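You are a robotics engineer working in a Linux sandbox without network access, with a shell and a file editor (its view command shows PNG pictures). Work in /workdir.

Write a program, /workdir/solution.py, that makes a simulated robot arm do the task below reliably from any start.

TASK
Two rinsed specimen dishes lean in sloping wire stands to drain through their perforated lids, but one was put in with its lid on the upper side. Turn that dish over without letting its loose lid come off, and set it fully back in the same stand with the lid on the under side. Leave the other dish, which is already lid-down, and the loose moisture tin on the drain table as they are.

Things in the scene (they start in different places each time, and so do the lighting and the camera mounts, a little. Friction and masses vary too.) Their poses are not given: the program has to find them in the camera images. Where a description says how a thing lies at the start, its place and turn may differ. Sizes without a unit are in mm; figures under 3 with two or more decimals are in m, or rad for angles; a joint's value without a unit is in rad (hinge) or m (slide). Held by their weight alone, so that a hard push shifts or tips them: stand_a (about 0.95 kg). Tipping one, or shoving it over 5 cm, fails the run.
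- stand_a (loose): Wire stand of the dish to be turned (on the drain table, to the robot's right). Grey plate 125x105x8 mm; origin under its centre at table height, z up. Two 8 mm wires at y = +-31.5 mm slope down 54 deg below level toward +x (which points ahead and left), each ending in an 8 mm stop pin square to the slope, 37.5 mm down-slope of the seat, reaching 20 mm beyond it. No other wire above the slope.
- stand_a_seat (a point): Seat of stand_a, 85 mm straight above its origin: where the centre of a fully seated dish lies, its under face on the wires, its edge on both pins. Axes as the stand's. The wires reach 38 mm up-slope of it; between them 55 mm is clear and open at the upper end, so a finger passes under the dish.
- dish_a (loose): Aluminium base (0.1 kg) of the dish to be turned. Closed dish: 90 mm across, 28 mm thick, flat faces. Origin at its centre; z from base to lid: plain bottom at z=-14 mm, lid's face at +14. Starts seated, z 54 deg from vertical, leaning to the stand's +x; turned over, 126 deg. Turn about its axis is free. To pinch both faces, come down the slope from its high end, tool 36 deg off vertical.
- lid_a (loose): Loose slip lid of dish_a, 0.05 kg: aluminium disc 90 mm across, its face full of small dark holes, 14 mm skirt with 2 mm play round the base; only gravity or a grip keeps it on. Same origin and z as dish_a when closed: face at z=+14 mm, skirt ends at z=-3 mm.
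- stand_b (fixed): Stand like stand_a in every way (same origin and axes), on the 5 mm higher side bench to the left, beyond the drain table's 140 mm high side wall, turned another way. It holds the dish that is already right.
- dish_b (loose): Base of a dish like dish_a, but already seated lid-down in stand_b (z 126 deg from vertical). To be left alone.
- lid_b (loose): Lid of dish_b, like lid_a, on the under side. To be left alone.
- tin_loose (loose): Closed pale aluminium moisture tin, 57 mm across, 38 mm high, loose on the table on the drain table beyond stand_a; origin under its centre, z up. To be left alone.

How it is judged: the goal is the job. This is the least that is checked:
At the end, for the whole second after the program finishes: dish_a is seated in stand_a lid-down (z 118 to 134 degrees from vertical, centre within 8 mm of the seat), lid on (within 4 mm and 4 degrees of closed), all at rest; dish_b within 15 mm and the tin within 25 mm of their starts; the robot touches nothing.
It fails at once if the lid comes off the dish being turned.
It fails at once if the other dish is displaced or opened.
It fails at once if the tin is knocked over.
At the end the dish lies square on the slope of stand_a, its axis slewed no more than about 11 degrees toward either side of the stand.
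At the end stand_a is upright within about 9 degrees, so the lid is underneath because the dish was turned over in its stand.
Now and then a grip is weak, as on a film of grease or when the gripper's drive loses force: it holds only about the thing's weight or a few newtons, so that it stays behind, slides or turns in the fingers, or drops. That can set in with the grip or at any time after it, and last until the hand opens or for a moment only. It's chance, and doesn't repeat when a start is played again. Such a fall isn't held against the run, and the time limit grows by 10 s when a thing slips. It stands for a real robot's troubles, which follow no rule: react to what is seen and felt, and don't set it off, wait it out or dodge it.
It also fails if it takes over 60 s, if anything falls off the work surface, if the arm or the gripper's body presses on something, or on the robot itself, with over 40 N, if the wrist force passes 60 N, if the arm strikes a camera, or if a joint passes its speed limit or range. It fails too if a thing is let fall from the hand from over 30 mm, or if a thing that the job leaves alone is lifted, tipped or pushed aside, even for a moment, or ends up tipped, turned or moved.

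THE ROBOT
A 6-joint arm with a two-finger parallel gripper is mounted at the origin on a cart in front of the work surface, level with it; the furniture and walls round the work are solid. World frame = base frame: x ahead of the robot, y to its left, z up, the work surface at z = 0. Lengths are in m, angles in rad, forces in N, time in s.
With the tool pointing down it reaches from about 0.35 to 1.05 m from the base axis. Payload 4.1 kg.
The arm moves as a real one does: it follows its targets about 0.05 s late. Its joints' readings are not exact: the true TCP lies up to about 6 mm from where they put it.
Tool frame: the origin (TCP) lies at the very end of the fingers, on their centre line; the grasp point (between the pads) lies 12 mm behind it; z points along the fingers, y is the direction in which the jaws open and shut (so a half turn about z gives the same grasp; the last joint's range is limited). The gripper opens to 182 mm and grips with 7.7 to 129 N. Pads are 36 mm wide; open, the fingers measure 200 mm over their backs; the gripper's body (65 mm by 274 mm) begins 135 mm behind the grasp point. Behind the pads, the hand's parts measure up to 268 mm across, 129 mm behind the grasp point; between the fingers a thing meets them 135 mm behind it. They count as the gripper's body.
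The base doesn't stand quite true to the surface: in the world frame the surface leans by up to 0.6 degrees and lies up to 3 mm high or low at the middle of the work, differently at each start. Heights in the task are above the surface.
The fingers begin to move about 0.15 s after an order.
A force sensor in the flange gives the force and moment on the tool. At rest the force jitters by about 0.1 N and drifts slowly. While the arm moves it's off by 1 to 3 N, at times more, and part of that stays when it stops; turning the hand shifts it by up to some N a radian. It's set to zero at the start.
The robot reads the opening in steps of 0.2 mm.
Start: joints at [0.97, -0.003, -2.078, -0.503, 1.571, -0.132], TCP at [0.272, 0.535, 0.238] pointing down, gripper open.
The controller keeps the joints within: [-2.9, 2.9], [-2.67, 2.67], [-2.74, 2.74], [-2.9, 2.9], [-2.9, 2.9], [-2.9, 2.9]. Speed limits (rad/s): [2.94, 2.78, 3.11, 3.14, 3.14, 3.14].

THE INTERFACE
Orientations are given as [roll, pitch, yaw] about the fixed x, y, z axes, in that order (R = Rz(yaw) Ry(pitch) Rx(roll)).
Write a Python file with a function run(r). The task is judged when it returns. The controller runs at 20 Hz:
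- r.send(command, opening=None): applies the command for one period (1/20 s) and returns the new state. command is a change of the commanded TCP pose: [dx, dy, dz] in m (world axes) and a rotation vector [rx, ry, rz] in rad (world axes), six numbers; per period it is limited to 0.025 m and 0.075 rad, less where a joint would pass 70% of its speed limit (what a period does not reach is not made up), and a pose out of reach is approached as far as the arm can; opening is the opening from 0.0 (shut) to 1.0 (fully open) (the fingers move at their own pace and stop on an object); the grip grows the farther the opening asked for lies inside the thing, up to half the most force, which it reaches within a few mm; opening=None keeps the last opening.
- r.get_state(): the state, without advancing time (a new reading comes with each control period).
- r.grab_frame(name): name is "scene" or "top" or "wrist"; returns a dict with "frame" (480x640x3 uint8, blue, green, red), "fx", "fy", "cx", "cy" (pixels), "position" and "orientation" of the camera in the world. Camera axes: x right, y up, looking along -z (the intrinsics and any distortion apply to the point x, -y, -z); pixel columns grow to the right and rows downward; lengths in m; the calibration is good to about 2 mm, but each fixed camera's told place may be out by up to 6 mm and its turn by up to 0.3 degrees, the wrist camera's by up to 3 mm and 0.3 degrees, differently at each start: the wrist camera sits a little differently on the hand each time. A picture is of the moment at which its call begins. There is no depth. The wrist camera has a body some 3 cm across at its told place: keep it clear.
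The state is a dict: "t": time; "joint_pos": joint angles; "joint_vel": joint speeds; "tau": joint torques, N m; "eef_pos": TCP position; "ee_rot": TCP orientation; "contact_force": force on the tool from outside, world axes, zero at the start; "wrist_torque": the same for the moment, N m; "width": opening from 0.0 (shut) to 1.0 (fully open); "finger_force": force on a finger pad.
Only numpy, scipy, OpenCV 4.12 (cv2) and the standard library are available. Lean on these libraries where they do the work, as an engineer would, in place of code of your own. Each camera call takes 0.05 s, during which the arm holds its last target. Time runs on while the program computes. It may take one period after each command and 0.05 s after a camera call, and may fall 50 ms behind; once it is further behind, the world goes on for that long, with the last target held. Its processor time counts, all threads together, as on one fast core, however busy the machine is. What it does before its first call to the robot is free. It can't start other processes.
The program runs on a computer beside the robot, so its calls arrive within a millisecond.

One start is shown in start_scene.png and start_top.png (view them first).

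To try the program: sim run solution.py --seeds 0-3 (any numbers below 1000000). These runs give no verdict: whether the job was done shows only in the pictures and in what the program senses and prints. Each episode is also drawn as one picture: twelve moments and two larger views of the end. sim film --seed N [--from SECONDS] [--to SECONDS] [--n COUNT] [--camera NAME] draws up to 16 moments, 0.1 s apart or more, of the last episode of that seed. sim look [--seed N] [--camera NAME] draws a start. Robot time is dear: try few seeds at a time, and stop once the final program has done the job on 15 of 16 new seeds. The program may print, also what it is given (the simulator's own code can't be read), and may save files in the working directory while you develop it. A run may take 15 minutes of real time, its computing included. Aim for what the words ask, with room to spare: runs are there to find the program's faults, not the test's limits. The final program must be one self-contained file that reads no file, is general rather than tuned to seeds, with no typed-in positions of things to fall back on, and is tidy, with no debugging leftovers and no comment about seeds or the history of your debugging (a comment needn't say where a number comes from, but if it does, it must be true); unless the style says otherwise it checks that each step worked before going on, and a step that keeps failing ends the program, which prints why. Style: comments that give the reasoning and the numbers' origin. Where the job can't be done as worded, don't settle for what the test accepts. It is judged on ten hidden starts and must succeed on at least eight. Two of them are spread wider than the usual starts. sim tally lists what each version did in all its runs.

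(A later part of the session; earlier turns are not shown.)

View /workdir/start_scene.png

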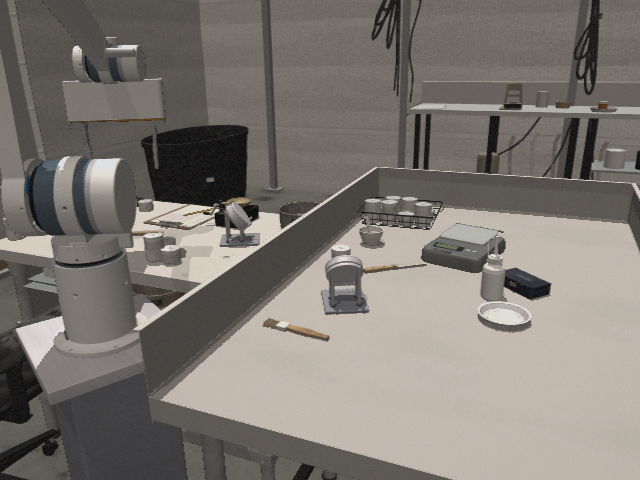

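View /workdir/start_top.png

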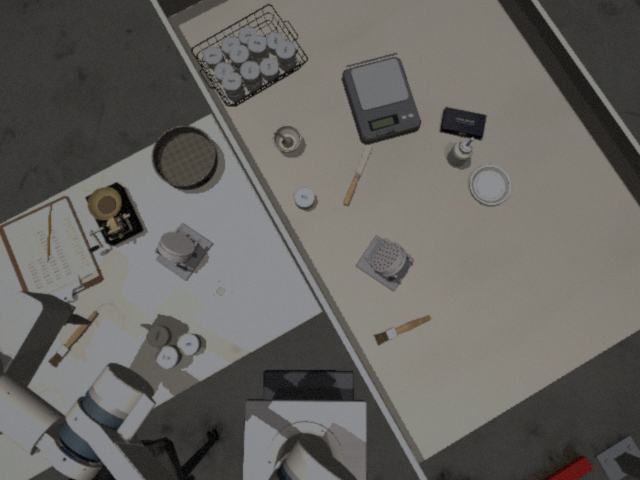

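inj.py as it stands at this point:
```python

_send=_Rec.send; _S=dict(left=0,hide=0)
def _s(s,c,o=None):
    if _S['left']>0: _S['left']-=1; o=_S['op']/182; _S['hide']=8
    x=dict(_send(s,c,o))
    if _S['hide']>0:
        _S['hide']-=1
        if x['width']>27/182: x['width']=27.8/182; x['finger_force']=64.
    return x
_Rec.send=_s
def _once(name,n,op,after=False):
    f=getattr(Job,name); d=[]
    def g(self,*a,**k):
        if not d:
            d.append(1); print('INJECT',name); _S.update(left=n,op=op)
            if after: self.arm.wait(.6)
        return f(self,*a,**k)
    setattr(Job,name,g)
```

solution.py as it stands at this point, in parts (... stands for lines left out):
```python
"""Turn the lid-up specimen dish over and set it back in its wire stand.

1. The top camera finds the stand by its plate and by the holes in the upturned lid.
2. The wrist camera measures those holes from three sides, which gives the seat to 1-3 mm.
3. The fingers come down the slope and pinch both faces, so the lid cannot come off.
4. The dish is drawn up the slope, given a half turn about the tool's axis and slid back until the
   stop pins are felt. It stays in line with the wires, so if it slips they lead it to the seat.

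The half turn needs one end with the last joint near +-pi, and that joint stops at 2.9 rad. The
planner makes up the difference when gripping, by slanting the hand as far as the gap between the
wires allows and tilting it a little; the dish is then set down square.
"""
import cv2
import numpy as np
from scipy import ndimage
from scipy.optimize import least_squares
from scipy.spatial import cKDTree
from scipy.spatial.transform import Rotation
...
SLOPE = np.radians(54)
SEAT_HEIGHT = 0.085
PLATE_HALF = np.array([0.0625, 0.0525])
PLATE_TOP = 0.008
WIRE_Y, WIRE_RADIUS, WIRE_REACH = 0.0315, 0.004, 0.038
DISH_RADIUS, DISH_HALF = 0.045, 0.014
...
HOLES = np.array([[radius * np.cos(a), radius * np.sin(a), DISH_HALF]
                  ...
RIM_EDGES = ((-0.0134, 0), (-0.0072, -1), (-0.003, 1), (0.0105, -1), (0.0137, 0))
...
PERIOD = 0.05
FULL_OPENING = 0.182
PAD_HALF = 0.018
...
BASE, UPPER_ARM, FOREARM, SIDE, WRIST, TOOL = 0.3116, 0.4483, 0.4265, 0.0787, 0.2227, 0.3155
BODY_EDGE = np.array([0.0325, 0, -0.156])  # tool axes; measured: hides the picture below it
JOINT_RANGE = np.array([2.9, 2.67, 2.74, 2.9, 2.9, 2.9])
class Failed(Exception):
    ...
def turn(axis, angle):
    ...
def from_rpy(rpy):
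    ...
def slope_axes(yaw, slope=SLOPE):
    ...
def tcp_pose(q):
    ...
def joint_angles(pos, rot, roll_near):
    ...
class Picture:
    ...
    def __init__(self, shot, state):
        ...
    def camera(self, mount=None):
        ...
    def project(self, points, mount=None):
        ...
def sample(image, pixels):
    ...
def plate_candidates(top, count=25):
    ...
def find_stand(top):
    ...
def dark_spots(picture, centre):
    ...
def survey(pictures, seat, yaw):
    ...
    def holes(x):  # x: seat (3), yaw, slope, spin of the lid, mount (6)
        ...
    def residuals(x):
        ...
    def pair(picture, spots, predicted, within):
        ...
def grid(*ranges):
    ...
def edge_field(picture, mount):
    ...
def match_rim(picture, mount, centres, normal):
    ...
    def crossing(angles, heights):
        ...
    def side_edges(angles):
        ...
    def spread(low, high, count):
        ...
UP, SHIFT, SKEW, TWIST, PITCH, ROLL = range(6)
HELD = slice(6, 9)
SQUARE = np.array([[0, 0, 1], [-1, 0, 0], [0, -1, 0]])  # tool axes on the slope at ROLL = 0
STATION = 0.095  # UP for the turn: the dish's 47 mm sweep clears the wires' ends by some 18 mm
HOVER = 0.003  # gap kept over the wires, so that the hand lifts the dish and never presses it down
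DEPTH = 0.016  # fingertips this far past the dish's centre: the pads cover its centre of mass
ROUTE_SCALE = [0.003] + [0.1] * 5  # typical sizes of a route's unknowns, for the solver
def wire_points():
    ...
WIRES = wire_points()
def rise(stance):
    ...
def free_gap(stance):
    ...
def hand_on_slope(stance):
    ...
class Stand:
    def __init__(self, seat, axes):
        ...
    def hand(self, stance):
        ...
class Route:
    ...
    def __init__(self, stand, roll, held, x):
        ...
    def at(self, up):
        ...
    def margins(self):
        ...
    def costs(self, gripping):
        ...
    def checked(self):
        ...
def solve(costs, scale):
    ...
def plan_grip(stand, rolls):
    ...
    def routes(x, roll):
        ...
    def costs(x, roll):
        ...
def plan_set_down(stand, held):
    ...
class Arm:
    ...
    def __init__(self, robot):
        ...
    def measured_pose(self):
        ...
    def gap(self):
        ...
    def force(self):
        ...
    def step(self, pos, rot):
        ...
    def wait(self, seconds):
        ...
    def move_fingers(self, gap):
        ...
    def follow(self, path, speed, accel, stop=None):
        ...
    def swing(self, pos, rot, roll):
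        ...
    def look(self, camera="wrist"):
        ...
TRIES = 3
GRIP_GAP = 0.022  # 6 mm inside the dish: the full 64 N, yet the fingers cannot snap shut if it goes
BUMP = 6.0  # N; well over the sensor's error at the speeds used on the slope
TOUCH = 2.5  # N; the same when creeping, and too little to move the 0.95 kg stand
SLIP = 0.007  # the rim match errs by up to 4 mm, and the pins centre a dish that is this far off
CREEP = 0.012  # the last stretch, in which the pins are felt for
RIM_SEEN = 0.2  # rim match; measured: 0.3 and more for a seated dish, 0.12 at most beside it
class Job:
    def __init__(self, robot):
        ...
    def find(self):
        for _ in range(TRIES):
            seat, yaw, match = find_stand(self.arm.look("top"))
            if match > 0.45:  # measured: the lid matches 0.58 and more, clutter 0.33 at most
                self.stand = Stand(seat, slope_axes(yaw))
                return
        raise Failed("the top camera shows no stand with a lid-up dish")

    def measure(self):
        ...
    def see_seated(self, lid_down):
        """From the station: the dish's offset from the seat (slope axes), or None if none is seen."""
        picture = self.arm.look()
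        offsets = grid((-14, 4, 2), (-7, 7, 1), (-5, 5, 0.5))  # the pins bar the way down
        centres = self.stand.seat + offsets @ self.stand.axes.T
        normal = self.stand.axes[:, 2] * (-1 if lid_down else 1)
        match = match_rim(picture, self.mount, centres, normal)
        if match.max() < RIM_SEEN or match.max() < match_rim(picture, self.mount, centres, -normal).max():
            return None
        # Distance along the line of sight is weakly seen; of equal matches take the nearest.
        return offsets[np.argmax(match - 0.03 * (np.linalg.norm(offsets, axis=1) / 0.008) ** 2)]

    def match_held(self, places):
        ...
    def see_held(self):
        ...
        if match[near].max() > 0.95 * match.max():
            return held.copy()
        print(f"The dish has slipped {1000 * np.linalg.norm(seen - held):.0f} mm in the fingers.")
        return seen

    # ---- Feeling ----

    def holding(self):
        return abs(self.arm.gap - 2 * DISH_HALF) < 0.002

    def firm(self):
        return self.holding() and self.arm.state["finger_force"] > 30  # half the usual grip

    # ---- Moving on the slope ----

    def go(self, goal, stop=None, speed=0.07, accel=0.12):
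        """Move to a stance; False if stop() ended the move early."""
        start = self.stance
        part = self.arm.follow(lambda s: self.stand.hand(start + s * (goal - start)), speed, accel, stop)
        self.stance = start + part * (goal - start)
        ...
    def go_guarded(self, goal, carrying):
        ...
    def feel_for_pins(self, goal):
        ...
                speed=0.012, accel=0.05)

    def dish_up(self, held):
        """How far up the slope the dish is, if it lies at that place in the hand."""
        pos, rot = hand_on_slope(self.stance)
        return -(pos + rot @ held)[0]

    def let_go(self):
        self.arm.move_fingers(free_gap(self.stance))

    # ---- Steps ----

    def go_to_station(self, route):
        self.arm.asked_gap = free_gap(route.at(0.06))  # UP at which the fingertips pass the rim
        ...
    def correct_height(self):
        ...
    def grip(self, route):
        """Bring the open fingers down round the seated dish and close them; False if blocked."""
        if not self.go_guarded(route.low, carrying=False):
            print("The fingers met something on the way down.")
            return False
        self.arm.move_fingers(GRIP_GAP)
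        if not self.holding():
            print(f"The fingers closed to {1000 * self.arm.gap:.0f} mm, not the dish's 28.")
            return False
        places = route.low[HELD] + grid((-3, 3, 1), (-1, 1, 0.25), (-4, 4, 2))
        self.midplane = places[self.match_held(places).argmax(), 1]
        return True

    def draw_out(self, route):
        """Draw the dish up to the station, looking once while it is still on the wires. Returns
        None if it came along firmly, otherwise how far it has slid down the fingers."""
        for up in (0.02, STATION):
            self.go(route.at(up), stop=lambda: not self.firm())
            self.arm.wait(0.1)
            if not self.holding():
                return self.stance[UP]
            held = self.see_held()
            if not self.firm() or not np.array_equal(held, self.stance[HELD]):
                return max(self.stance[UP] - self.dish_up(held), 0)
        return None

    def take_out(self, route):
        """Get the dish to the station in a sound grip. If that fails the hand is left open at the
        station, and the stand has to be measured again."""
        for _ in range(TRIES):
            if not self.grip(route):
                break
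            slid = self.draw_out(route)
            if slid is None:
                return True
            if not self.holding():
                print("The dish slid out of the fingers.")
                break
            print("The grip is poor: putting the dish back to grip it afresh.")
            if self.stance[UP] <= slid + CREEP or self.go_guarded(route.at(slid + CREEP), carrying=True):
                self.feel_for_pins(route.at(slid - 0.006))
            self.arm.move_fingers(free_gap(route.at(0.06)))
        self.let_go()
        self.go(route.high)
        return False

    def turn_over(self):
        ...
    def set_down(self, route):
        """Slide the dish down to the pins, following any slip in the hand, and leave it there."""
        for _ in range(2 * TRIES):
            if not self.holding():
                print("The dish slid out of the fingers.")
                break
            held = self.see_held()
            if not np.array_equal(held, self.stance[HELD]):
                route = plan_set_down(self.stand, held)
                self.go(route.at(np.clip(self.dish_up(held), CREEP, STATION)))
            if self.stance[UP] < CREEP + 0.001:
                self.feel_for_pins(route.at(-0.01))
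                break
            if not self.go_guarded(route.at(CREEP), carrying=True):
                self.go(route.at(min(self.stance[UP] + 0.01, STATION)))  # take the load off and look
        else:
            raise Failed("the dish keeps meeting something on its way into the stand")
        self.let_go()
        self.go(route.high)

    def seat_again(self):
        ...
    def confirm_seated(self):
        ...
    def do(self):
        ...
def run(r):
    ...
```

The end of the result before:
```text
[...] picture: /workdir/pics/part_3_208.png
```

```bash
cd /workdir; python3 - <<'E'
s=open('rest.py').read()
s=s.replace('''    def holding(self):
        return abs(self.arm.gap - 2 * DISH_HALF) < 0.002

    def firm(self):
        return self.holding() and''','''    def holding(self):
        return self.arm.gap > 2 * DISH_HALF - 0.002

    def askew(self):
        return self.arm.gap > 2 * DISH_HALF + 0.002

    def firm(self):
        return self.holding() and not self.askew() and''')
s=s.replace('''    def let_go(self):
''','''    def square_up(self):
        """A slipping dish can tip and catch on the wires' ends. It would fall if let go there, so
        draw it back, and the pads straighten it."""
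        if self.askew():
            print("The dish is askew in the fingers: drawing it back.")
            back = self.stance.copy()
            back[UP] += 0.02
            self.go(back)
            self.arm.wait(0.2)
            if self.askew():
                raise Failed("the dish is jammed askew in the fingers")

    def let_go(self):
''')
s=s.replace('''        if not self.holding():
            print(f"The fingers closed''','''        if not self.holding() or self.askew():
            print(f"The fingers closed''')
s=s.replace('''            self.go(route.at(up), stop=lambda: not self.firm())
            self.arm.wait(0.1)
''','''            arrived = self.go(route.at(up), stop=lambda: not self.firm())
            self.arm.wait(0.1)
            self.square_up()
''')
s=s.replace("            if not self.firm() or not np.array_equal","            if not arrived or not self.firm() or not np.array_equal")
s=s.replace('''        for _ in range(2 * TRIES):
''','''        for _ in range(2 * TRIES):
            self.square_up()
''')
open('rest.py','w').write(s)
s=open('build.py').read()
s=s.replace("It stays in line with the wires, so if it slips they lead it to the seat.","It stays in line with the wires, so that a slip tends to take it to the seat.\n   The wrist camera checks its place in the hand between the moves.")
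open('build.py','w').write(s)
E
python3 build.py
(cat solution.py trace.py wrap.py inj.py; echo "_once('set_down',6,40,True)") | sed "s/_S\['hide'\]=8/_S['hide']=0/" > try2.py; sim run try2.py --seeds 208
```

```text
seed 208: ran (22.79 s, 0.54 s of it while the program computed)
  peaks (forces smoothed over 0.04 s; joint_speed as a share of its limit): {'wrist_N': 13.69, 'joint_speed': 0.47}
  printed:
       10.6 go_to_station (array([ 0.552, -0.256,  0.084]), array([ 0.095,  0.   ,  0.   ,  0.   ,  0.   ,  3.142, -0.   ,  0.   , -0.016]))
       10.6 see_seated [0. 0. 0.]
       13.9 held [-2.  0. -2.] 0.28 ff 65 up 0
       15.0 held [-2.   0.  -2.1] 0.26 ff 65 up 20
       16.9 held [ 0.   0.  -2.1] 0.25 ff 65 up 95
    INJECT set_down
    The dish is askew in the fingers: drawing it back.
    Stopped: the dish is jammed askew in the fingers.
    LOG 372955 t 21.4917
seed 208 drawn, picture: /workdir/pics/film_24_208.png
1 run
```

```bash
cd /workdir; python3 - <<'E'
import pickle,numpy as np
L,F,N=pickle.load(open(f'd/run372955.pkl','rb'))
print([(round(s['t'],2),round(s['width']*182,1),round(s['finger_force']),(s['contact_force']@N[0]['axes']).round().tolist()) for c,o,s in L if 20.1<s['t']<22.5])
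E
```

View /workdir/pics/film_24_208.png

```text
[(20.14, 40.0, 0, [1.0, 3.0, 3.0]), (20.19, 40.0, 0, [0.0, 3.0, 2.0]), (20.24, 36.7, 51, [-6.0, 6.0, 5.0]), (20.29, 36.3, 51, [-13.0, 9.0, 8.0]), (20.34, 36.3, 51, [-11.0, 8.0, 6.0]), (20.39, 36.3, 51, [-11.0, 8.0, 7.0]), (20.44, 36.3, 52, [-11.0, 8.0, 7.0]), (20.49, 36.3, 52, [-11.0, 8.0, 6.0]), (20.54, 36.3, 51, [-8.0, 8.0, 6.0]), (20.59, 36.3, 51, [-5.0, 8.0, 5.0]), (20.64, 36.3, 51, [-2.0, 3.0, 2.0]), (20.69, 36.3, 51, [-6.0, -2.0, 5.0]), (20.74, 36.3, 51, [-4.0, -2.0, 5.0]), (20.79, 36.3, 51, [-1.0, -0.0, 3.0]), (20.84, 36.3, 51, [1.0, 1.0, 1.0]), (20.89, 36.3, 51, [3.0, 3.0, 1.0]), (20.94, 36.3, 51, [3.0, 4.0, 1.0]), (20.99, 36.3, 51, [3.0, 3.0, 1.0]), (21.04, 36.3, 51, [3.0, 3.0, 1.0]), (21.09, 36.3, 51, [3.0, 3.0, 1.0]), (21.14, 36.3, 51, [2.0, 2.0, 1.0]), (21.19, 36.3, 51, [3.0, 3.0, 1.0]), (21.24, 36.3, 51, [3.0, 3.0, 2.0]), (21.29, 36.3, 51, [3.0, 3.0, 1.0]), (21.34, 36.3, 51, [3.0, 2.0, 1.0]), (21.39, 36.3, 51, [3.0, 3.0, 1.0]), (21.44, 36.3, 51, [3.0, 3.0, 1.0]), (21.49, 36.3, 51, [3.0, 3.0, 1.0])]
```

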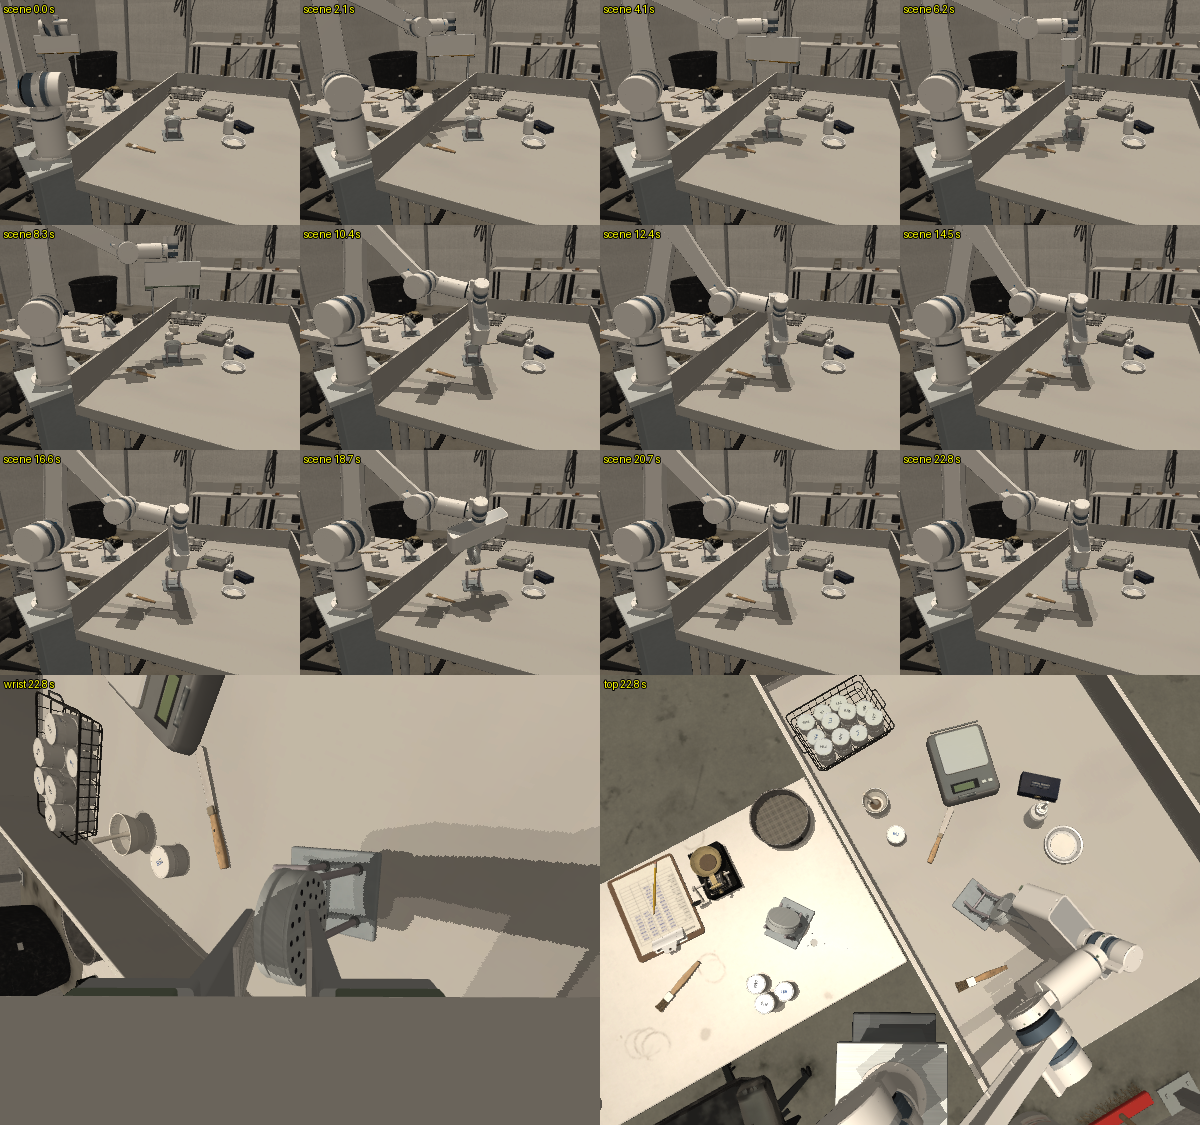

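```bash
cd /workdir; sed -i 's/        draw it back, and the pads straighten it."""/        draw it back, which gives the pads a chance to straighten it."""/' rest.py; python3 build.py; sed -n 1,290p solution.py; awk 'length>105' solution.py | wc -l; wc -l solution.py
```

```text
"""Turn the lid-up specimen dish over and set it back in its wire stand.

1. The top camera finds the stand by its plate and by the holes in the upturned lid.
2. The wrist camera measures those holes from three sides, which gives the seat to 1-3 mm.
3. The fingers come down the slope and pinch both faces, so the lid cannot come off.
4. The dish is drawn up the slope, given a half turn about the tool's axis and slid back until the
   stop pins are felt. It stays in line with the wires, so that a slip tends to take it to the seat.
   The wrist camera checks its place in the hand between the moves.

The half turn needs one end with the last joint near +-pi, and that joint stops at 2.9 rad. The
planner makes up the difference when gripping, by slanting the hand as far as the gap between the
wires allows and tilting it a little; the dish is then set down square.
"""
import cv2
import numpy as np
from scipy import ndimage
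from scipy.optimize import least_squares
from scipy.spatial import cKDTree
from scipy.spatial.transform import Rotation

cv2.setNumThreads(1)  # all threads' time is charged, so more of them gain nothing

# ---- The stand and the dish (from the task unless marked as measured) ----
SLOPE = np.radians(54)
SEAT_HEIGHT = 0.085
PLATE_HALF = np.array([0.0625, 0.0525])
PLATE_TOP = 0.008
WIRE_Y, WIRE_RADIUS, WIRE_REACH = 0.0315, 0.004, 0.038
DISH_RADIUS, DISH_HALF = 0.045, 0.014
# Measured in wrist pictures: one hole in the middle and rings of 6, 12 and 18.
HOLES = np.array([[radius * np.cos(a), radius * np.sin(a), DISH_HALF]
                  for radius, count in ((0, 1), (0.013, 6), (0.026, 12), (0.037, 18))
                  for a in np.arange(count) * 2 * np.pi / count])
# Edges round the dish's side, measured in wrist pictures: height, and whether it gets brighter (+1)
# or darker (-1) towards the lid, or either (0). They are the bottom, the top of the base's flange,
# the end of the skirt, a seam under the lid's plate and the lid's face.
RIM_EDGES = ((-0.0134, 0), (-0.0072, -1), (-0.003, 1), (0.0105, -1), (0.0137, 0))

# ---- The robot ----
PERIOD = 0.05
FULL_OPENING = 0.182
PAD_HALF = 0.018
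# Link lengths, fitted to logged joint angles and TCP poses (residual under 0.1 mm).
BASE, UPPER_ARM, FOREARM, SIDE, WRIST, TOOL = 0.3116, 0.4483, 0.4265, 0.0787, 0.2227, 0.3155
BODY_EDGE = np.array([0.0325, 0, -0.156])  # tool axes; measured: hides the picture below it
JOINT_RANGE = np.array([2.9, 2.67, 2.74, 2.9, 2.9, 2.9])


class Failed(Exception):
    """A step did not work and cannot be mended; the message says why."""


# ======================== Geometry ========================

def turn(axis, angle):
    """Rotation matrix about coordinate axis 0, 1 or 2."""
    i, j = (axis + 1) % 3, (axis + 2) % 3
    m = np.eye(3)
    m[i, i] = m[j, j] = np.cos(angle)
    m[j, i] = np.sin(angle)
    m[i, j] = -m[j, i]
    return m


def from_rpy(rpy):
    return Rotation.from_euler("xyz", rpy).as_matrix()


def slope_axes(yaw, slope=SLOPE):
    """Columns: down the slope, to the stand's left, and the slope's upper normal."""
    return turn(2, yaw) @ turn(1, slope)


def tcp_pose(q):
    """Forward kinematics: TCP position and rotation."""
    base = turn(2, q[0])
    pitches = np.cumsum([q[1], -q[2], q[3]])
    links = np.array([UPPER_ARM, FOREARM, WRIST])
    wrist = base @ [links @ np.sin(pitches), SIDE, BASE + links @ np.cos(pitches)]
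    rot = (base @ turn(1, pitches[2]) @ turn(2, q[4] - np.pi / 2)
           @ turn(1, np.pi / 2) @ turn(2, np.pi + q[5]))
    return wrist + TOOL * rot[:, 2], rot


def joint_angles(pos, rot, roll_near):
    """Inverse kinematics on the start's branch; joint 6 is the solution nearest roll_near."""
    wrist = pos - TOOL * rot[:, 2]
    reach = np.sqrt(wrist[0] ** 2 + wrist[1] ** 2 - SIDE ** 2)
    q1 = np.arctan2(wrist[1], wrist[0]) - np.arctan2(SIDE, reach)
    m = turn(2, -q1) @ rot
    pitch = np.arctan2(-m[2, 2], m[0, 2])
    x, z = reach - WRIST * np.sin(pitch), wrist[2] - BASE - WRIST * np.cos(pitch)
    bend = np.arccos(np.clip((x * x + z * z - UPPER_ARM ** 2 - FOREARM ** 2)
                             / (2 * UPPER_ARM * FOREARM), -1, 1))
    q2 = np.arctan2(x, z) - np.arctan2(FOREARM * np.sin(bend), UPPER_ARM + FOREARM * np.cos(bend))
    q6 = np.arctan2(-m[1, 0], -m[1, 1])
    q6 += 2 * np.pi * np.round((roll_near - q6) / (2 * np.pi))
    return np.array([q1, q2, -bend, pitch - q2 - bend, np.arccos(-m[1, 2]), q6])


# ======================== Vision ========================

class Picture:
    """A frame in log brightness (contrast then does not depend on the light) and its camera."""

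    def __init__(self, shot, state):
        self.colour = np.log(shot["frame"].astype(np.float32) + 5)
        self.grey = cv2.cvtColor(self.colour, cv2.COLOR_BGR2GRAY)
        self.focal = np.array([shot["fx"], -shot["fy"]])
        self.centre = np.array([shot["cx"], shot["cy"]])
        self.pos, self.rot = np.array(shot["position"]), from_rpy(shot["orientation"])
        self.tcp, self.tool = np.array(state["eef_pos"]), from_rpy(state["ee_rot"])

    def camera(self, mount=None):
        """Camera pose; mount corrects the told one (shift and rotation vector, tool axes)."""
        if mount is None:
            return self.pos, self.rot
        return (self.pos + self.tool @ mount[:3],
                Rotation.from_rotvec(self.tool @ mount[3:]).as_matrix() @ self.rot)

    def project(self, points, mount=None):
        pos, rot = self.camera(mount)
        local = (points - pos) @ rot
        return self.centre + self.focal * local[..., :2] / -local[..., 2:]


def sample(image, pixels):
    return cv2.remap(image, pixels.astype(np.float32), None, cv2.INTER_CUBIC,
                     borderMode=cv2.BORDER_REPLICATE)


def plate_candidates(top, count=25):
    """The places and yaws at which the top picture best shows a plate-sized rectangle."""
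    step = 0.003  # about one pixel
    x, y = np.meshgrid(np.arange(0.25, 1.05, step), np.arange(-0.75, 0.2, step))  # reach, right side
    plan = sample(top.grey, top.project(np.dstack([x, y, np.full_like(x, PLATE_TOP)])))
    plan = cv2.GaussianBlur(plan, (0, 0), 0.7)
    gx, gy = cv2.Sobel(plan, -1, 1, 0) / 8, cv2.Sobel(plan, -1, 0, 1) / 8
    yaws, scores = np.radians(np.arange(-15, 106, 5)), []  # "ahead and left", generously
    for yaw in yaws:
        c, s = float(np.cos(yaw)), float(np.sin(yaw))
        along, across = np.abs(c * gx + s * gy), np.abs(c * gy - s * gx)
        edges = (along - across) / (along + across + 0.02)  # +1: a short side, -1: a long side
        corners = [[1, 1], [1, -1], [-1, -1], [-1, 1]] * PLATE_HALF @ [[c, s], [-s, c]]
        corners = np.round(corners / step + 30).astype(int)
        outline = np.zeros((61, 61), np.float32)
        for i in range(4):
            cv2.line(outline, corners[i], corners[(i + 1) % 4], (-1) ** i)
        scores.append(cv2.filter2D(edges, -1, outline / np.abs(outline).sum()))
    best, which = np.max(scores, axis=0), np.argmax(scores, axis=0)
    peaks = np.flatnonzero(best == ndimage.maximum_filter(best, 9))
    peaks = peaks[np.argsort(-best.flat[peaks])[:count]]
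    return [(np.array([x.flat[i], y.flat[i], SEAT_HEIGHT]), yaws[which.flat[i]]) for i in peaks]


def find_stand(top):
    """Rough seat and yaw of the stand whose dish shows its holes, and the match (0 to 1)."""
    a, b = np.meshgrid(*[np.arange(-36, 37) * 0.0015] * 2)
    face = np.dstack([a, b, np.full_like(a, DISH_HALF)])
    a, b = a[10:-10, 10:-10], b[10:-10, 10:-10]  # smaller template: +-15 mm of search
    disc, templates = np.hypot(a, b) < 0.04, []
    for spin in np.radians(np.arange(0, 60, 4)):  # the pattern repeats every 60 degrees
        holes = HOLES @ turn(2, spin).T
        # The slanted view blurs a hole nearly twice as much along the slope as across it.
        spots = np.exp(-((a[..., None] - holes[:, 0]) / 0.004) ** 2 / 2
                       - ((b[..., None] - holes[:, 1]) / 0.0023) ** 2 / 2).sum(-1)
        templates.append(((spots[disc].mean() - spots) * disc).astype(np.float32))
    detail = np.clip(top.grey - cv2.GaussianBlur(top.grey, (0, 0), 1.5), -0.1, 0.1)
    found = []
    for seat, yaw in plate_candidates(top):
        patch = sample(detail, top.project(seat + face @ slope_axes(yaw).T))
        match = max(cv2.matchTemplate(patch, t, cv2.TM_CCORR_NORMED).max() for t in templates)
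        found.append((seat, yaw, match))
    return max(found, key=lambda item: item[2])


def dark_spots(picture, centre):
    """Sub-pixel centres of the small dark spots near a point of the world."""
    depth = cv2.morphologyEx(cv2.GaussianBlur(picture.grey, (0, 0), 0.6), cv2.MORPH_BLACKHAT,
                             np.ones((5, 5), np.uint8))
    peaks = (depth == cv2.dilate(depth, np.ones((3, 3), np.uint8))) & (depth > 0.15)
    spots = np.argwhere(peaks[2:-2, 2:-2])[:, ::-1] + 2
    radius = 0.07 * picture.focal[0] / np.linalg.norm(centre - picture.pos)
    spots = spots[np.linalg.norm(spots - picture.project(centre), axis=1) < radius]
    window = np.mgrid[-2:3, -2:3].reshape(2, -1).T
    pixels = spots[:, None] + window
    weight = depth[pixels[..., 1], pixels[..., 0]]
    weight = np.maximum(weight - 0.3 * weight.max(axis=1, keepdims=True), 0)[..., None]
    return (pixels * weight).sum(axis=1) / weight.sum(axis=1)


def survey(pictures, seat, yaw):
    """Fit the seated dish and the wrist camera's mount to the holes seen in several pictures.

    A mount error changes sides when the hand turns about its axis and the dish does not, so
    pictures at different turns separate the two. Returns (seat, slope axes, mount) or None.
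    """
    def holes(x):  # x: seat (3), yaw, slope, spin of the lid, mount (6)
        return x[:3] + HOLES @ (slope_axes(x[3], x[4]) @ turn(2, x[5])).T

    def residuals(x):
        points = holes(x)
        errors = [(p.project(points[index], x[6:]) - seen).ravel() / 0.5 for p, index, seen in pairs]
        # Priors: about half of the task's bounds on the table's lean and on the mount.
        return np.concatenate(errors + [[(x[4] - SLOPE) / 0.005], x[6:9] / 0.002, x[9:] / 0.003])

    def pair(picture, spots, predicted, within):
        distance, nearest = spots.query(predicted)
        index = np.flatnonzero(distance < within)
        return picture, index, spots.data[nearest[index]]

    x, pairs, used = np.r_[seat, yaw, SLOPE, 0, np.zeros(6)], [], []
    for picture in pictures:
        spots = dark_spots(picture, x[:3])
        if len(spots) < 20:
            continue
        spots = cKDTree(spots)
        # Try each spot as the middle hole; until one picture has matched, try yaws and spins too.
        guesses = [x] if pairs else [np.r_[x[:3], yaw + dyaw, SLOPE, spin, x[6:]]
                                     for dyaw in np.radians([-8, -4, 0, 4, 8])
                                     for spin in np.radians(np.arange(0, 60, 3))]
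        shapes = np.array([picture.project(holes(g), g[6:]) for g in guesses])
        middles = spots.data[np.argsort(np.linalg.norm(spots.data - shapes[0, 0], axis=1))[:25]]
        trials = (shapes - shapes[:, :1])[:, None] + middles[None, :, None]
        misfit = np.minimum(spots.query(trials, distance_upper_bound=2.5)[0], 2.5).sum(axis=-1)
        i, j = np.unravel_index(misfit.argmin(), misfit.shape)
        match = pair(picture, spots, trials[i, j], 2.0)
        if len(match[1]) < 20:
            continue
        pairs.append(match)
        used.append((picture, spots))
        x = least_squares(residuals, guesses[i], loss="soft_l1", x_scale="jac", ftol=1e-4).x
    if len(pairs) < 2:
        return None
    pairs = [pair(p, spots, p.project(holes(x), x[6:]), 1.2) for p, spots in used]
    if min(len(index) for _, index, _ in pairs) < 20:
        return None
    x = least_squares(residuals, x, loss="soft_l1", x_scale="jac", ftol=1e-5).x
    return x[:3], slope_axes(x[3], x[4]), x[6:]


def grid(*ranges):
    """Every combination of three (from, to, step) ranges in mm, as rows in m."""
    axes = [np.arange(low, high + step / 2, step) for low, high, step in ranges]
    return np.stack(np.meshgrid(*axes), axis=-1).reshape(-1, 3) / 1000


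def edge_field(picture, mount):
    """Gradients scaled to about 1 on the crest of any clear edge, whatever its contrast."""
    smooth = cv2.GaussianBlur(picture.grey, (0, 0), 0.6)
    gx, gy = cv2.Sobel(smooth, -1, 1, 0) / 8, cv2.Sobel(smooth, -1, 0, 1) / 8
    crest = cv2.dilate(np.hypot(gx, gy), np.ones((3, 3), np.uint8)) + 0.012  # damps the noise
    field = np.dstack([gx / crest, gy / crest])
    field[int(picture.project(picture.tcp + picture.tool @ BODY_EDGE, mount)[1]) - 5:] = 0
    return field


def match_rim(picture, mount, centres, normal):
    """For each possible centre of a dish seen edge-on, how well its outline lies on edges (0 to 1).

    normal points from base to lid. The outline is cut into short strokes; averaging the gradient
    along a stroke lifts the faint edges in the hand's shadow out of the noise.
    """
    middle = centres.mean(axis=0)
    eye = picture.camera(mount)[0] - middle
    across = np.cross(normal, eye)
    axes = np.array([np.cross(across, normal), across, normal])
    axes /= np.linalg.norm(axes, axis=1, keepdims=True)
    graze = np.arccos(DISH_RADIUS / (eye @ axes[0]))
    field = edge_field(picture, mount)

    def crossing(angles, heights):
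        """Mean gradient across each stroke (a row of points on the dish's side), per centre."""
        strokes = np.stack(np.broadcast_arrays(DISH_RADIUS * np.cos(angles),
                                               DISH_RADIUS * np.sin(angles), heights), axis=-1) @ axes
        pixels = picture.project(centres[:, None] + strokes.reshape(-1, 3), mount)
        gradient = sample(field, pixels).reshape(len(centres), *strokes.shape[:2], 2).mean(axis=2)
        course = np.diff(picture.project(middle + strokes[:, [0, -1]], mount), axis=1)[:, 0]
        course /= np.linalg.norm(course, axis=1, keepdims=True)
        return gradient[..., 0] * course[:, 1] - gradient[..., 1] * course[:, 0]

    def side_edges(angles):
        scores = []
        for height, sense in RIM_EDGES:
            value = crossing(angles, height)
            scores.append((np.maximum(sense * value, 0) if sense else value) ** 2)
        return np.mean(scores, axis=(0, 2))

    def spread(low, high, count):
        """Angles that lie evenly in the picture, from -1 at one end of the dish to 1 at the other."""
2
772 solution.py
```

```bash
cd /workdir; python3 - <<'E'
s=open('core.py').read()
s=s.replace("(residual under 0.1 mm)","(residual about 0.1 mm)")
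s=s.replace('''        self.colour = np.log(shot["frame"].astype(np.float32) + 5)
        self.grey = cv2.cvtColor(self.colour, cv2.COLOR_BGR2GRAY)
''','''        self.grey = cv2.cvtColor(np.log(shot["frame"].astype(np.float32) + 5), cv2.COLOR_BGR2GRAY)
''')
open('core.py','w').write(s)
s=open('rest.py').read()
s=s.replace("if match > 0.45:  # measured: the lid matches 0.58 and more, clutter 0.33 at most","if match > 0.42:  # measured: the lid matches 0.56 and more, clutter about 0.3")
s=s.replace("        if match.max() < RIM_SEEN or match.max() < match_rim(picture, self.mount, centres, -normal).max():","        if match.max() < max(RIM_SEEN, match_rim(picture, self.mount, centres, -normal).max()):")
s=s.replace("            if self.stance[UP] <= slid + CREEP or self.go_guarded(route.at(slid + CREEP), carrying=True):","            near = slid + CREEP\n            if self.stance[UP] <= near or self.go_guarded(route.at(near), carrying=True):")
open('rest.py','w').write(s)
E
python3 build.py; sed -n 290,312p solution.py; md5sum solution.py; sim run solution.py --seeds 1000-1003; sim run solution.py --seeds 1004-1007
```

```text
        return graze * np.arcsin(np.linspace(low, high, count)) / (np.pi / 2)

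    score = side_edges(spread(-0.97, 0.97, 30).reshape(6, 5))
    # The ends fix the dish lengthwise. A pin or a shadow beyond the dish looks much like an end,
    # so an end counts only as far as the side's edges run up to it.
    heights = np.linspace([-0.0125, -0.002, 0.004], [-0.0085, 0.004, 0.01], 5).T
    for side in (-1, 1):
        end = (crossing(side * graze, heights) ** 2).mean(axis=1)
        score += 0.25 * np.sqrt(end * side_edges(side * spread(0.9, 0.985, 5)[None]))
    return score / 1.5


# ======================== Planning ========================

# A stance places the held dish (or the empty hand, as if it held it) relative to the seat:
#   UP     distance up the slope              SHIFT  distance to the stand's left
#   SKEW   turn about the dish's own axis     TWIST  tilt about the down-slope direction
#   PITCH  tilt about the stand's cross axis  ROLL   turn about the tool's axis, 0 or +-pi
#   HELD   the dish's centre in tool axes
UP, SHIFT, SKEW, TWIST, PITCH, ROLL = range(6)
HELD = slice(6, 9)
SQUARE = np.array([[0, 0, 1], [-1, 0, 0], [0, -1, 0]])  # tool axes on the slope at ROLL = 0
STATION = 0.095  # UP for the turn: the dish's 47 mm sweep clears the wires' ends by some 18 mm
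f659ab48a7d6438fc866fe4e28301b3f  solution.py
seed 1000: ran (27.86 s, 0.66 s of it while the program computed)
  peaks (forces smoothed over 0.04 s; joint_speed as a share of its limit): {'wrist_N': 5.54, 'joint_speed': 0.46}
  printed:
    Done: the dish is seated lid-down.
seed 1001: ran (28.32 s, 0.53 s of it while the program computed)
  peaks (forces smoothed over 0.04 s; joint_speed as a share of its limit): {'wrist_N': 5.48, 'joint_speed': 0.46}
  printed:
    Done: the dish is seated lid-down.
seed 1002: ran (27.62 s, 0.27 s of it while the program computed)
  peaks (forces smoothed over 0.04 s; joint_speed as a share of its limit): {'wrist_N': 5.01, 'joint_speed': 0.47}
  printed:
    Done: the dish is seated lid-down.
seed 1003: ran (27.65 s, 0.6 s of it while the program computed)
  peaks (forces smoothed over 0.04 s; joint_speed as a share of its limit): {'wrist_N': 3.26, 'joint_speed': 0.47}
  printed:
    Done: the dish is seated lid-down.
seed 1000 drawn, picture: /workdir/pics/film_28_1000.png
seed 1001 drawn, picture: /workdir/pics/film_28_1001.png
seed 1002 drawn, picture: /workdir/pics/film_28_1002.png
seed 1003 drawn, picture: /workdir/pics/film_28_1003.png
4 run
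seed 1004: ran (28.12 s, 0.27 s of it while the program computed)
  peaks (forces smoothed over 0.04 s; joint_speed as a share of its limit): {'wrist_N': 3.4, 'joint_speed': 0.46}
  printed:
    Done: the dish is seated lid-down.
seed 1005: ran (27.57 s, 0.52 s of it while the program computed)
  peaks (forces smoothed over 0.04 s; joint_speed as a share of its limit): {'wrist_N': 11.33, 'joint_speed': 0.47}
  printed:
    Done: the dish is seated lid-down.
seed 1006: ran (27.76 s, 0.66 s of it while the program computed)
  peaks (forces smoothed over 0.04 s; joint_speed as a share of its limit): {'wrist_N': 5.95, 'joint_speed': 0.45}
  printed:
    Done: the dish is seated lid-down.
seed 1007: ran (28.49 s, 1.29 s of it while the program computed)
  peaks (forces smoothed over 0.04 s; joint_speed as a share of its limit): {'wrist_N': 6.49, 'joint_speed': 0.45}
  printed:
    Done: the dish is seated lid-down.
seed 1004 drawn, picture: /workdir/pics/film_32_1004.png
seed 1005 drawn, picture: /workdir/pics/film_32_1005.png
seed 1006 drawn, picture: /workdir/pics/film_32_1006.png
seed 1007 drawn, picture: /workdir/pics/film_32_1007.png
4 run
```

```bash
cd /workdir; sim run solution.py --seeds 1008-1011 | grep -v drawn; sim run solution.py --seeds 1012-1015 | grep -v drawn; python3 - <<'E'
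import cv2,glob,numpy as np
T=[]
for s in range(1000,1016):
    im=cv2.imread(glob.glob(f'pics/film_*_{s}.png')[0])
    t=np.hstack([cv2.resize(im[800:1000,225:400],(245,280),interpolation=cv2.INTER_CUBIC),cv2.resize(im[760:1040,830:1075],(245,280))])
    T.append(cv2.putText(t,str(s),(5,20),0,.6,(0,255,255),2))
cv2.imwrite('m.png',np.vstack([np.hstack(T[i:i+4]) for i in range(0,16,4)]))
E
```

View /workdir/m.png

```text
seed 1008: ran (27.84 s, 0.54 s of it while the program computed)
  peaks (forces smoothed over 0.04 s; joint_speed as a share of its limit): {'wrist_N': 6.34, 'joint_speed': 0.46}
  printed:
    Done: the dish is seated lid-down.
seed 1009: ran (27.73 s, 0.23 s of it while the program computed)
  peaks (forces smoothed over 0.04 s; joint_speed as a share of its limit): {'wrist_N': 7.61, 'joint_speed': 0.46}
  printed:
    Done: the dish is seated lid-down.
seed 1010: ran (27.9 s, 0.55 s of it while the program computed)
  peaks (forces smoothed over 0.04 s; joint_speed as a share of its limit): {'wrist_N': 5.02, 'joint_speed': 0.46}
  printed:
    Done: the dish is seated lid-down.
seed 1011: ran (28.78 s, 0.98 s of it while the program computed)
  peaks (forces smoothed over 0.04 s; joint_speed as a share of its limit): {'wrist_N': 3.61, 'joint_speed': 0.44}
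  printed:
    Done: the dish is seated lid-down.
4 run
seed 1012: ran (27.4 s, 0.35 s of it while the program computed)
  peaks (forces smoothed over 0.04 s; joint_speed as a share of its limit): {'wrist_N': 3.66, 'joint_speed': 0.46}
  printed:
    Done: the dish is seated lid-down.
seed 1013: ran (27.67 s, 0.37 s of it while the program computed)
  peaks (forces smoothed over 0.04 s; joint_speed as a share of its limit): {'wrist_N': 6.59, 'joint_speed': 0.46}
  printed:
    Done: the dish is seated lid-down.
seed 1014: ran (27.67 s, 0.33 s of it while the program computed)
  peaks (forces smoothed over 0.04 s; joint_speed as a share of its limit): {'wrist_N': 3.95, 'joint_speed': 0.46}
  printed:
    Done: the dish is seated lid-down.
seed 1015: ran (28.81 s, 0.91 s of it while the program computed)
  peaks (forces smoothed over 0.04 s; joint_speed as a share of its limit): {'wrist_N': 3.83, 'joint_speed': 0.46}
  printed:
    Done: the dish is seated lid-down.
4 run
```

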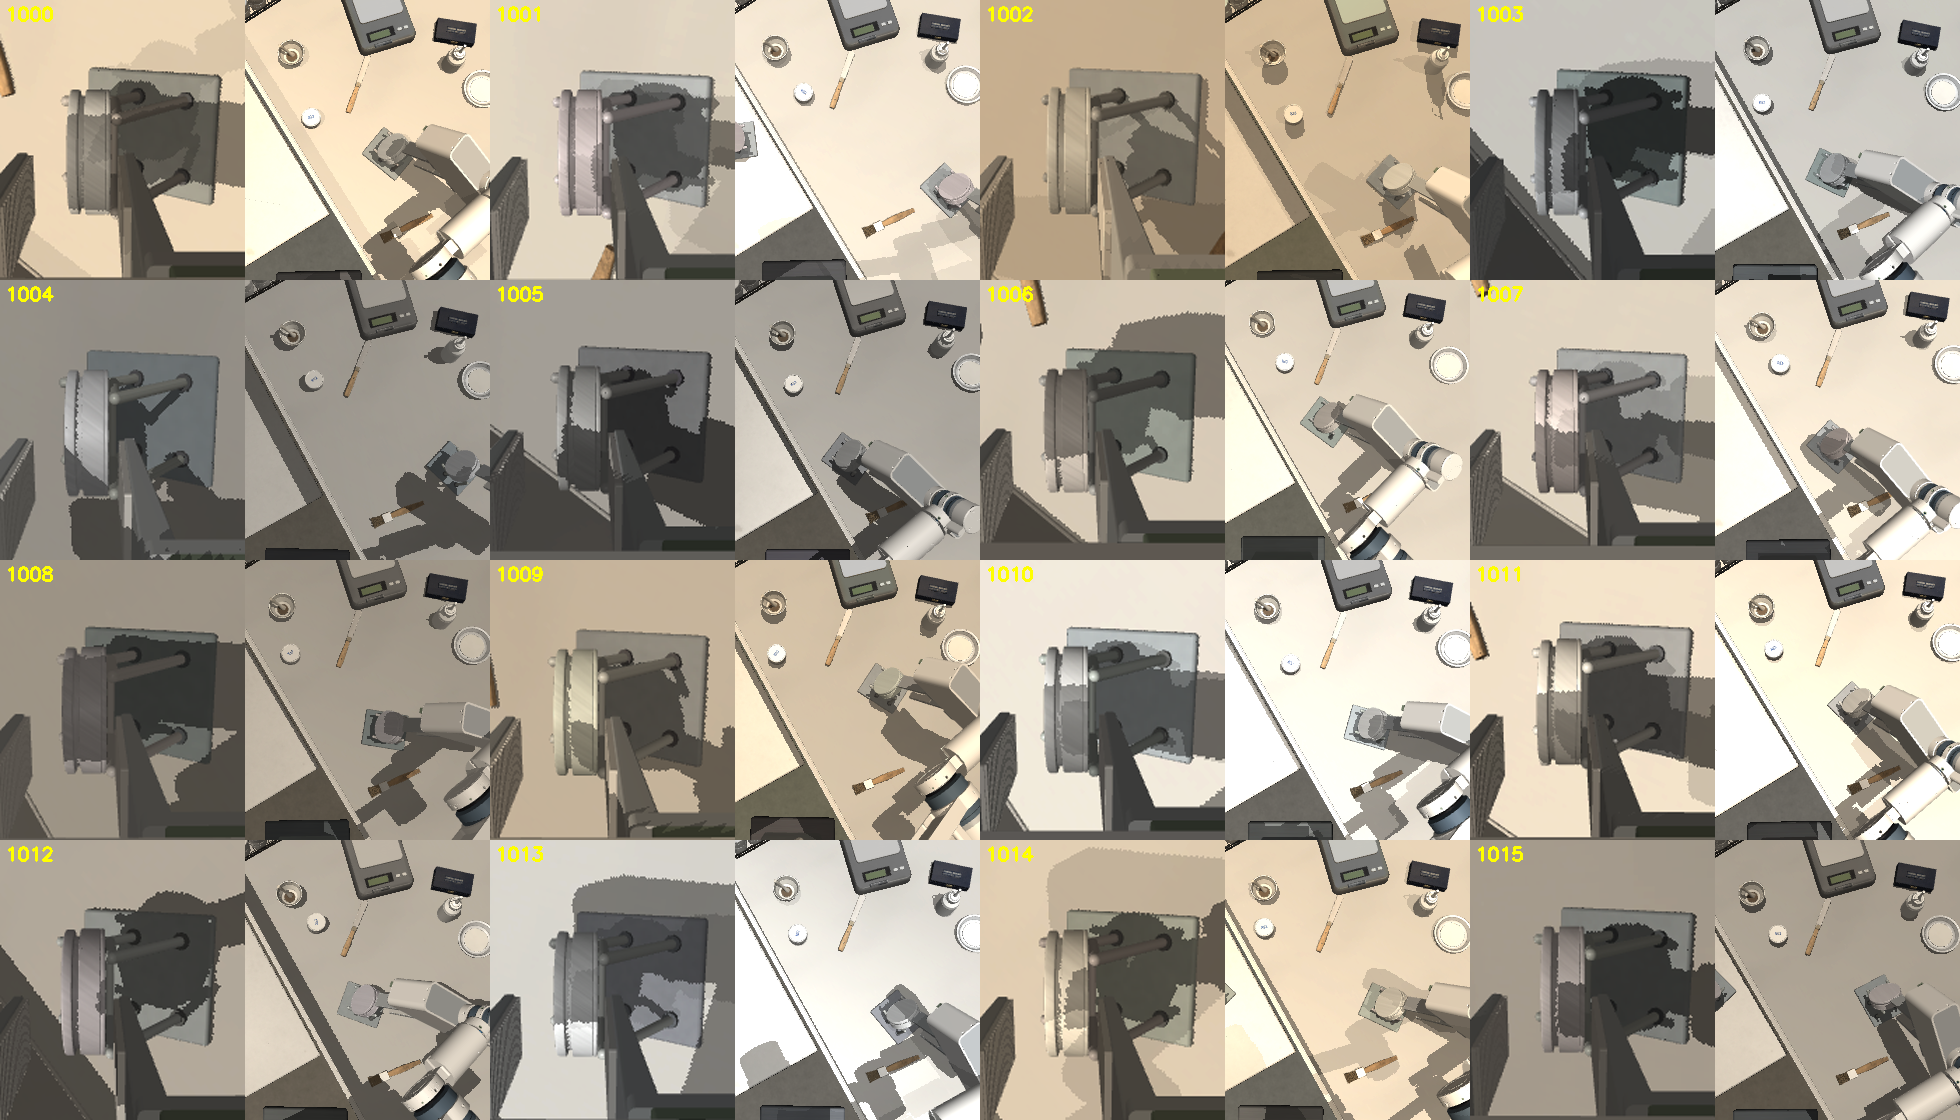

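```bash
cd /workdir; sim tally | tail -40; md5sum solution.py; grep -n -i -E "seed|debug|DBG|pickle|open\(" solution.py; mkdir -p dev; mv *.py m.png d looks dev/; mv dev/solution.py .; rm -rf __pycache__; ls
```

```text
versions 1-4: 7 runs
version 5, try0.py: 4 runs, on seeds 20-23; peak wrist force 8 N, highest fall 0 mm, largest shift of a thing to be left alone 0 mm
version 6, try1.py: 4 runs, on seeds 200-203; peak wrist force 10 N, highest fall 0 mm, largest shift of a thing to be left alone 0 mm
version 7, try2.py: 1 runs, on seeds 204; peak wrist force 9 N, highest fall 0 mm, largest shift of a thing to be left alone 0 mm
version 8, try2.py: 1 runs, on seeds 205; peak wrist force 3 N, highest fall 1 mm, largest shift of a thing to be left alone 0 mm
version 9, try2.py: 1 runs, on seeds 206; peak wrist force 5 N, highest fall 0 mm, largest shift of a thing to be left alone 0 mm
version 10, try2.py: 1 runs, on seeds 207; peak wrist force 8 N, highest fall 0 mm, largest shift of a thing to be left alone 0 mm
version 11, try2.py: 1 runs, on seeds 205; peak wrist force 3 N, highest fall 1 mm, largest shift of a thing to be left alone 0 mm
version 12, try2.py: 1 runs, on seeds 206; peak wrist force 4 N, highest fall 1 mm, largest shift of a thing to be left alone 0 mm
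version 13, try2.py: 1 runs, on seeds 208; peak wrist force 16 N, highest fall 40 mm, largest shift of a thing to be left alone 0 mm
version 14, try2.py: 1 runs, on seeds 209; peak wrist force 9 N, highest fall 20 mm, largest shift of a thing to be left alone 0 mm
version 15, try2.py: 1 runs, on seeds 208; peak wrist force 14 N, highest fall 7 mm, largest shift of a thing to be left alone 0 mm
version 16, solution.py as it stands: 16 runs, on seeds 1000-1015; peak wrist force 11 N, highest fall 0 mm, largest shift of a thing to be left alone 0 mm
f659ab48a7d6438fc866fe4e28301b3f  solution.py
dev
pics
solution.py
start_scene.png
start_top.png
```

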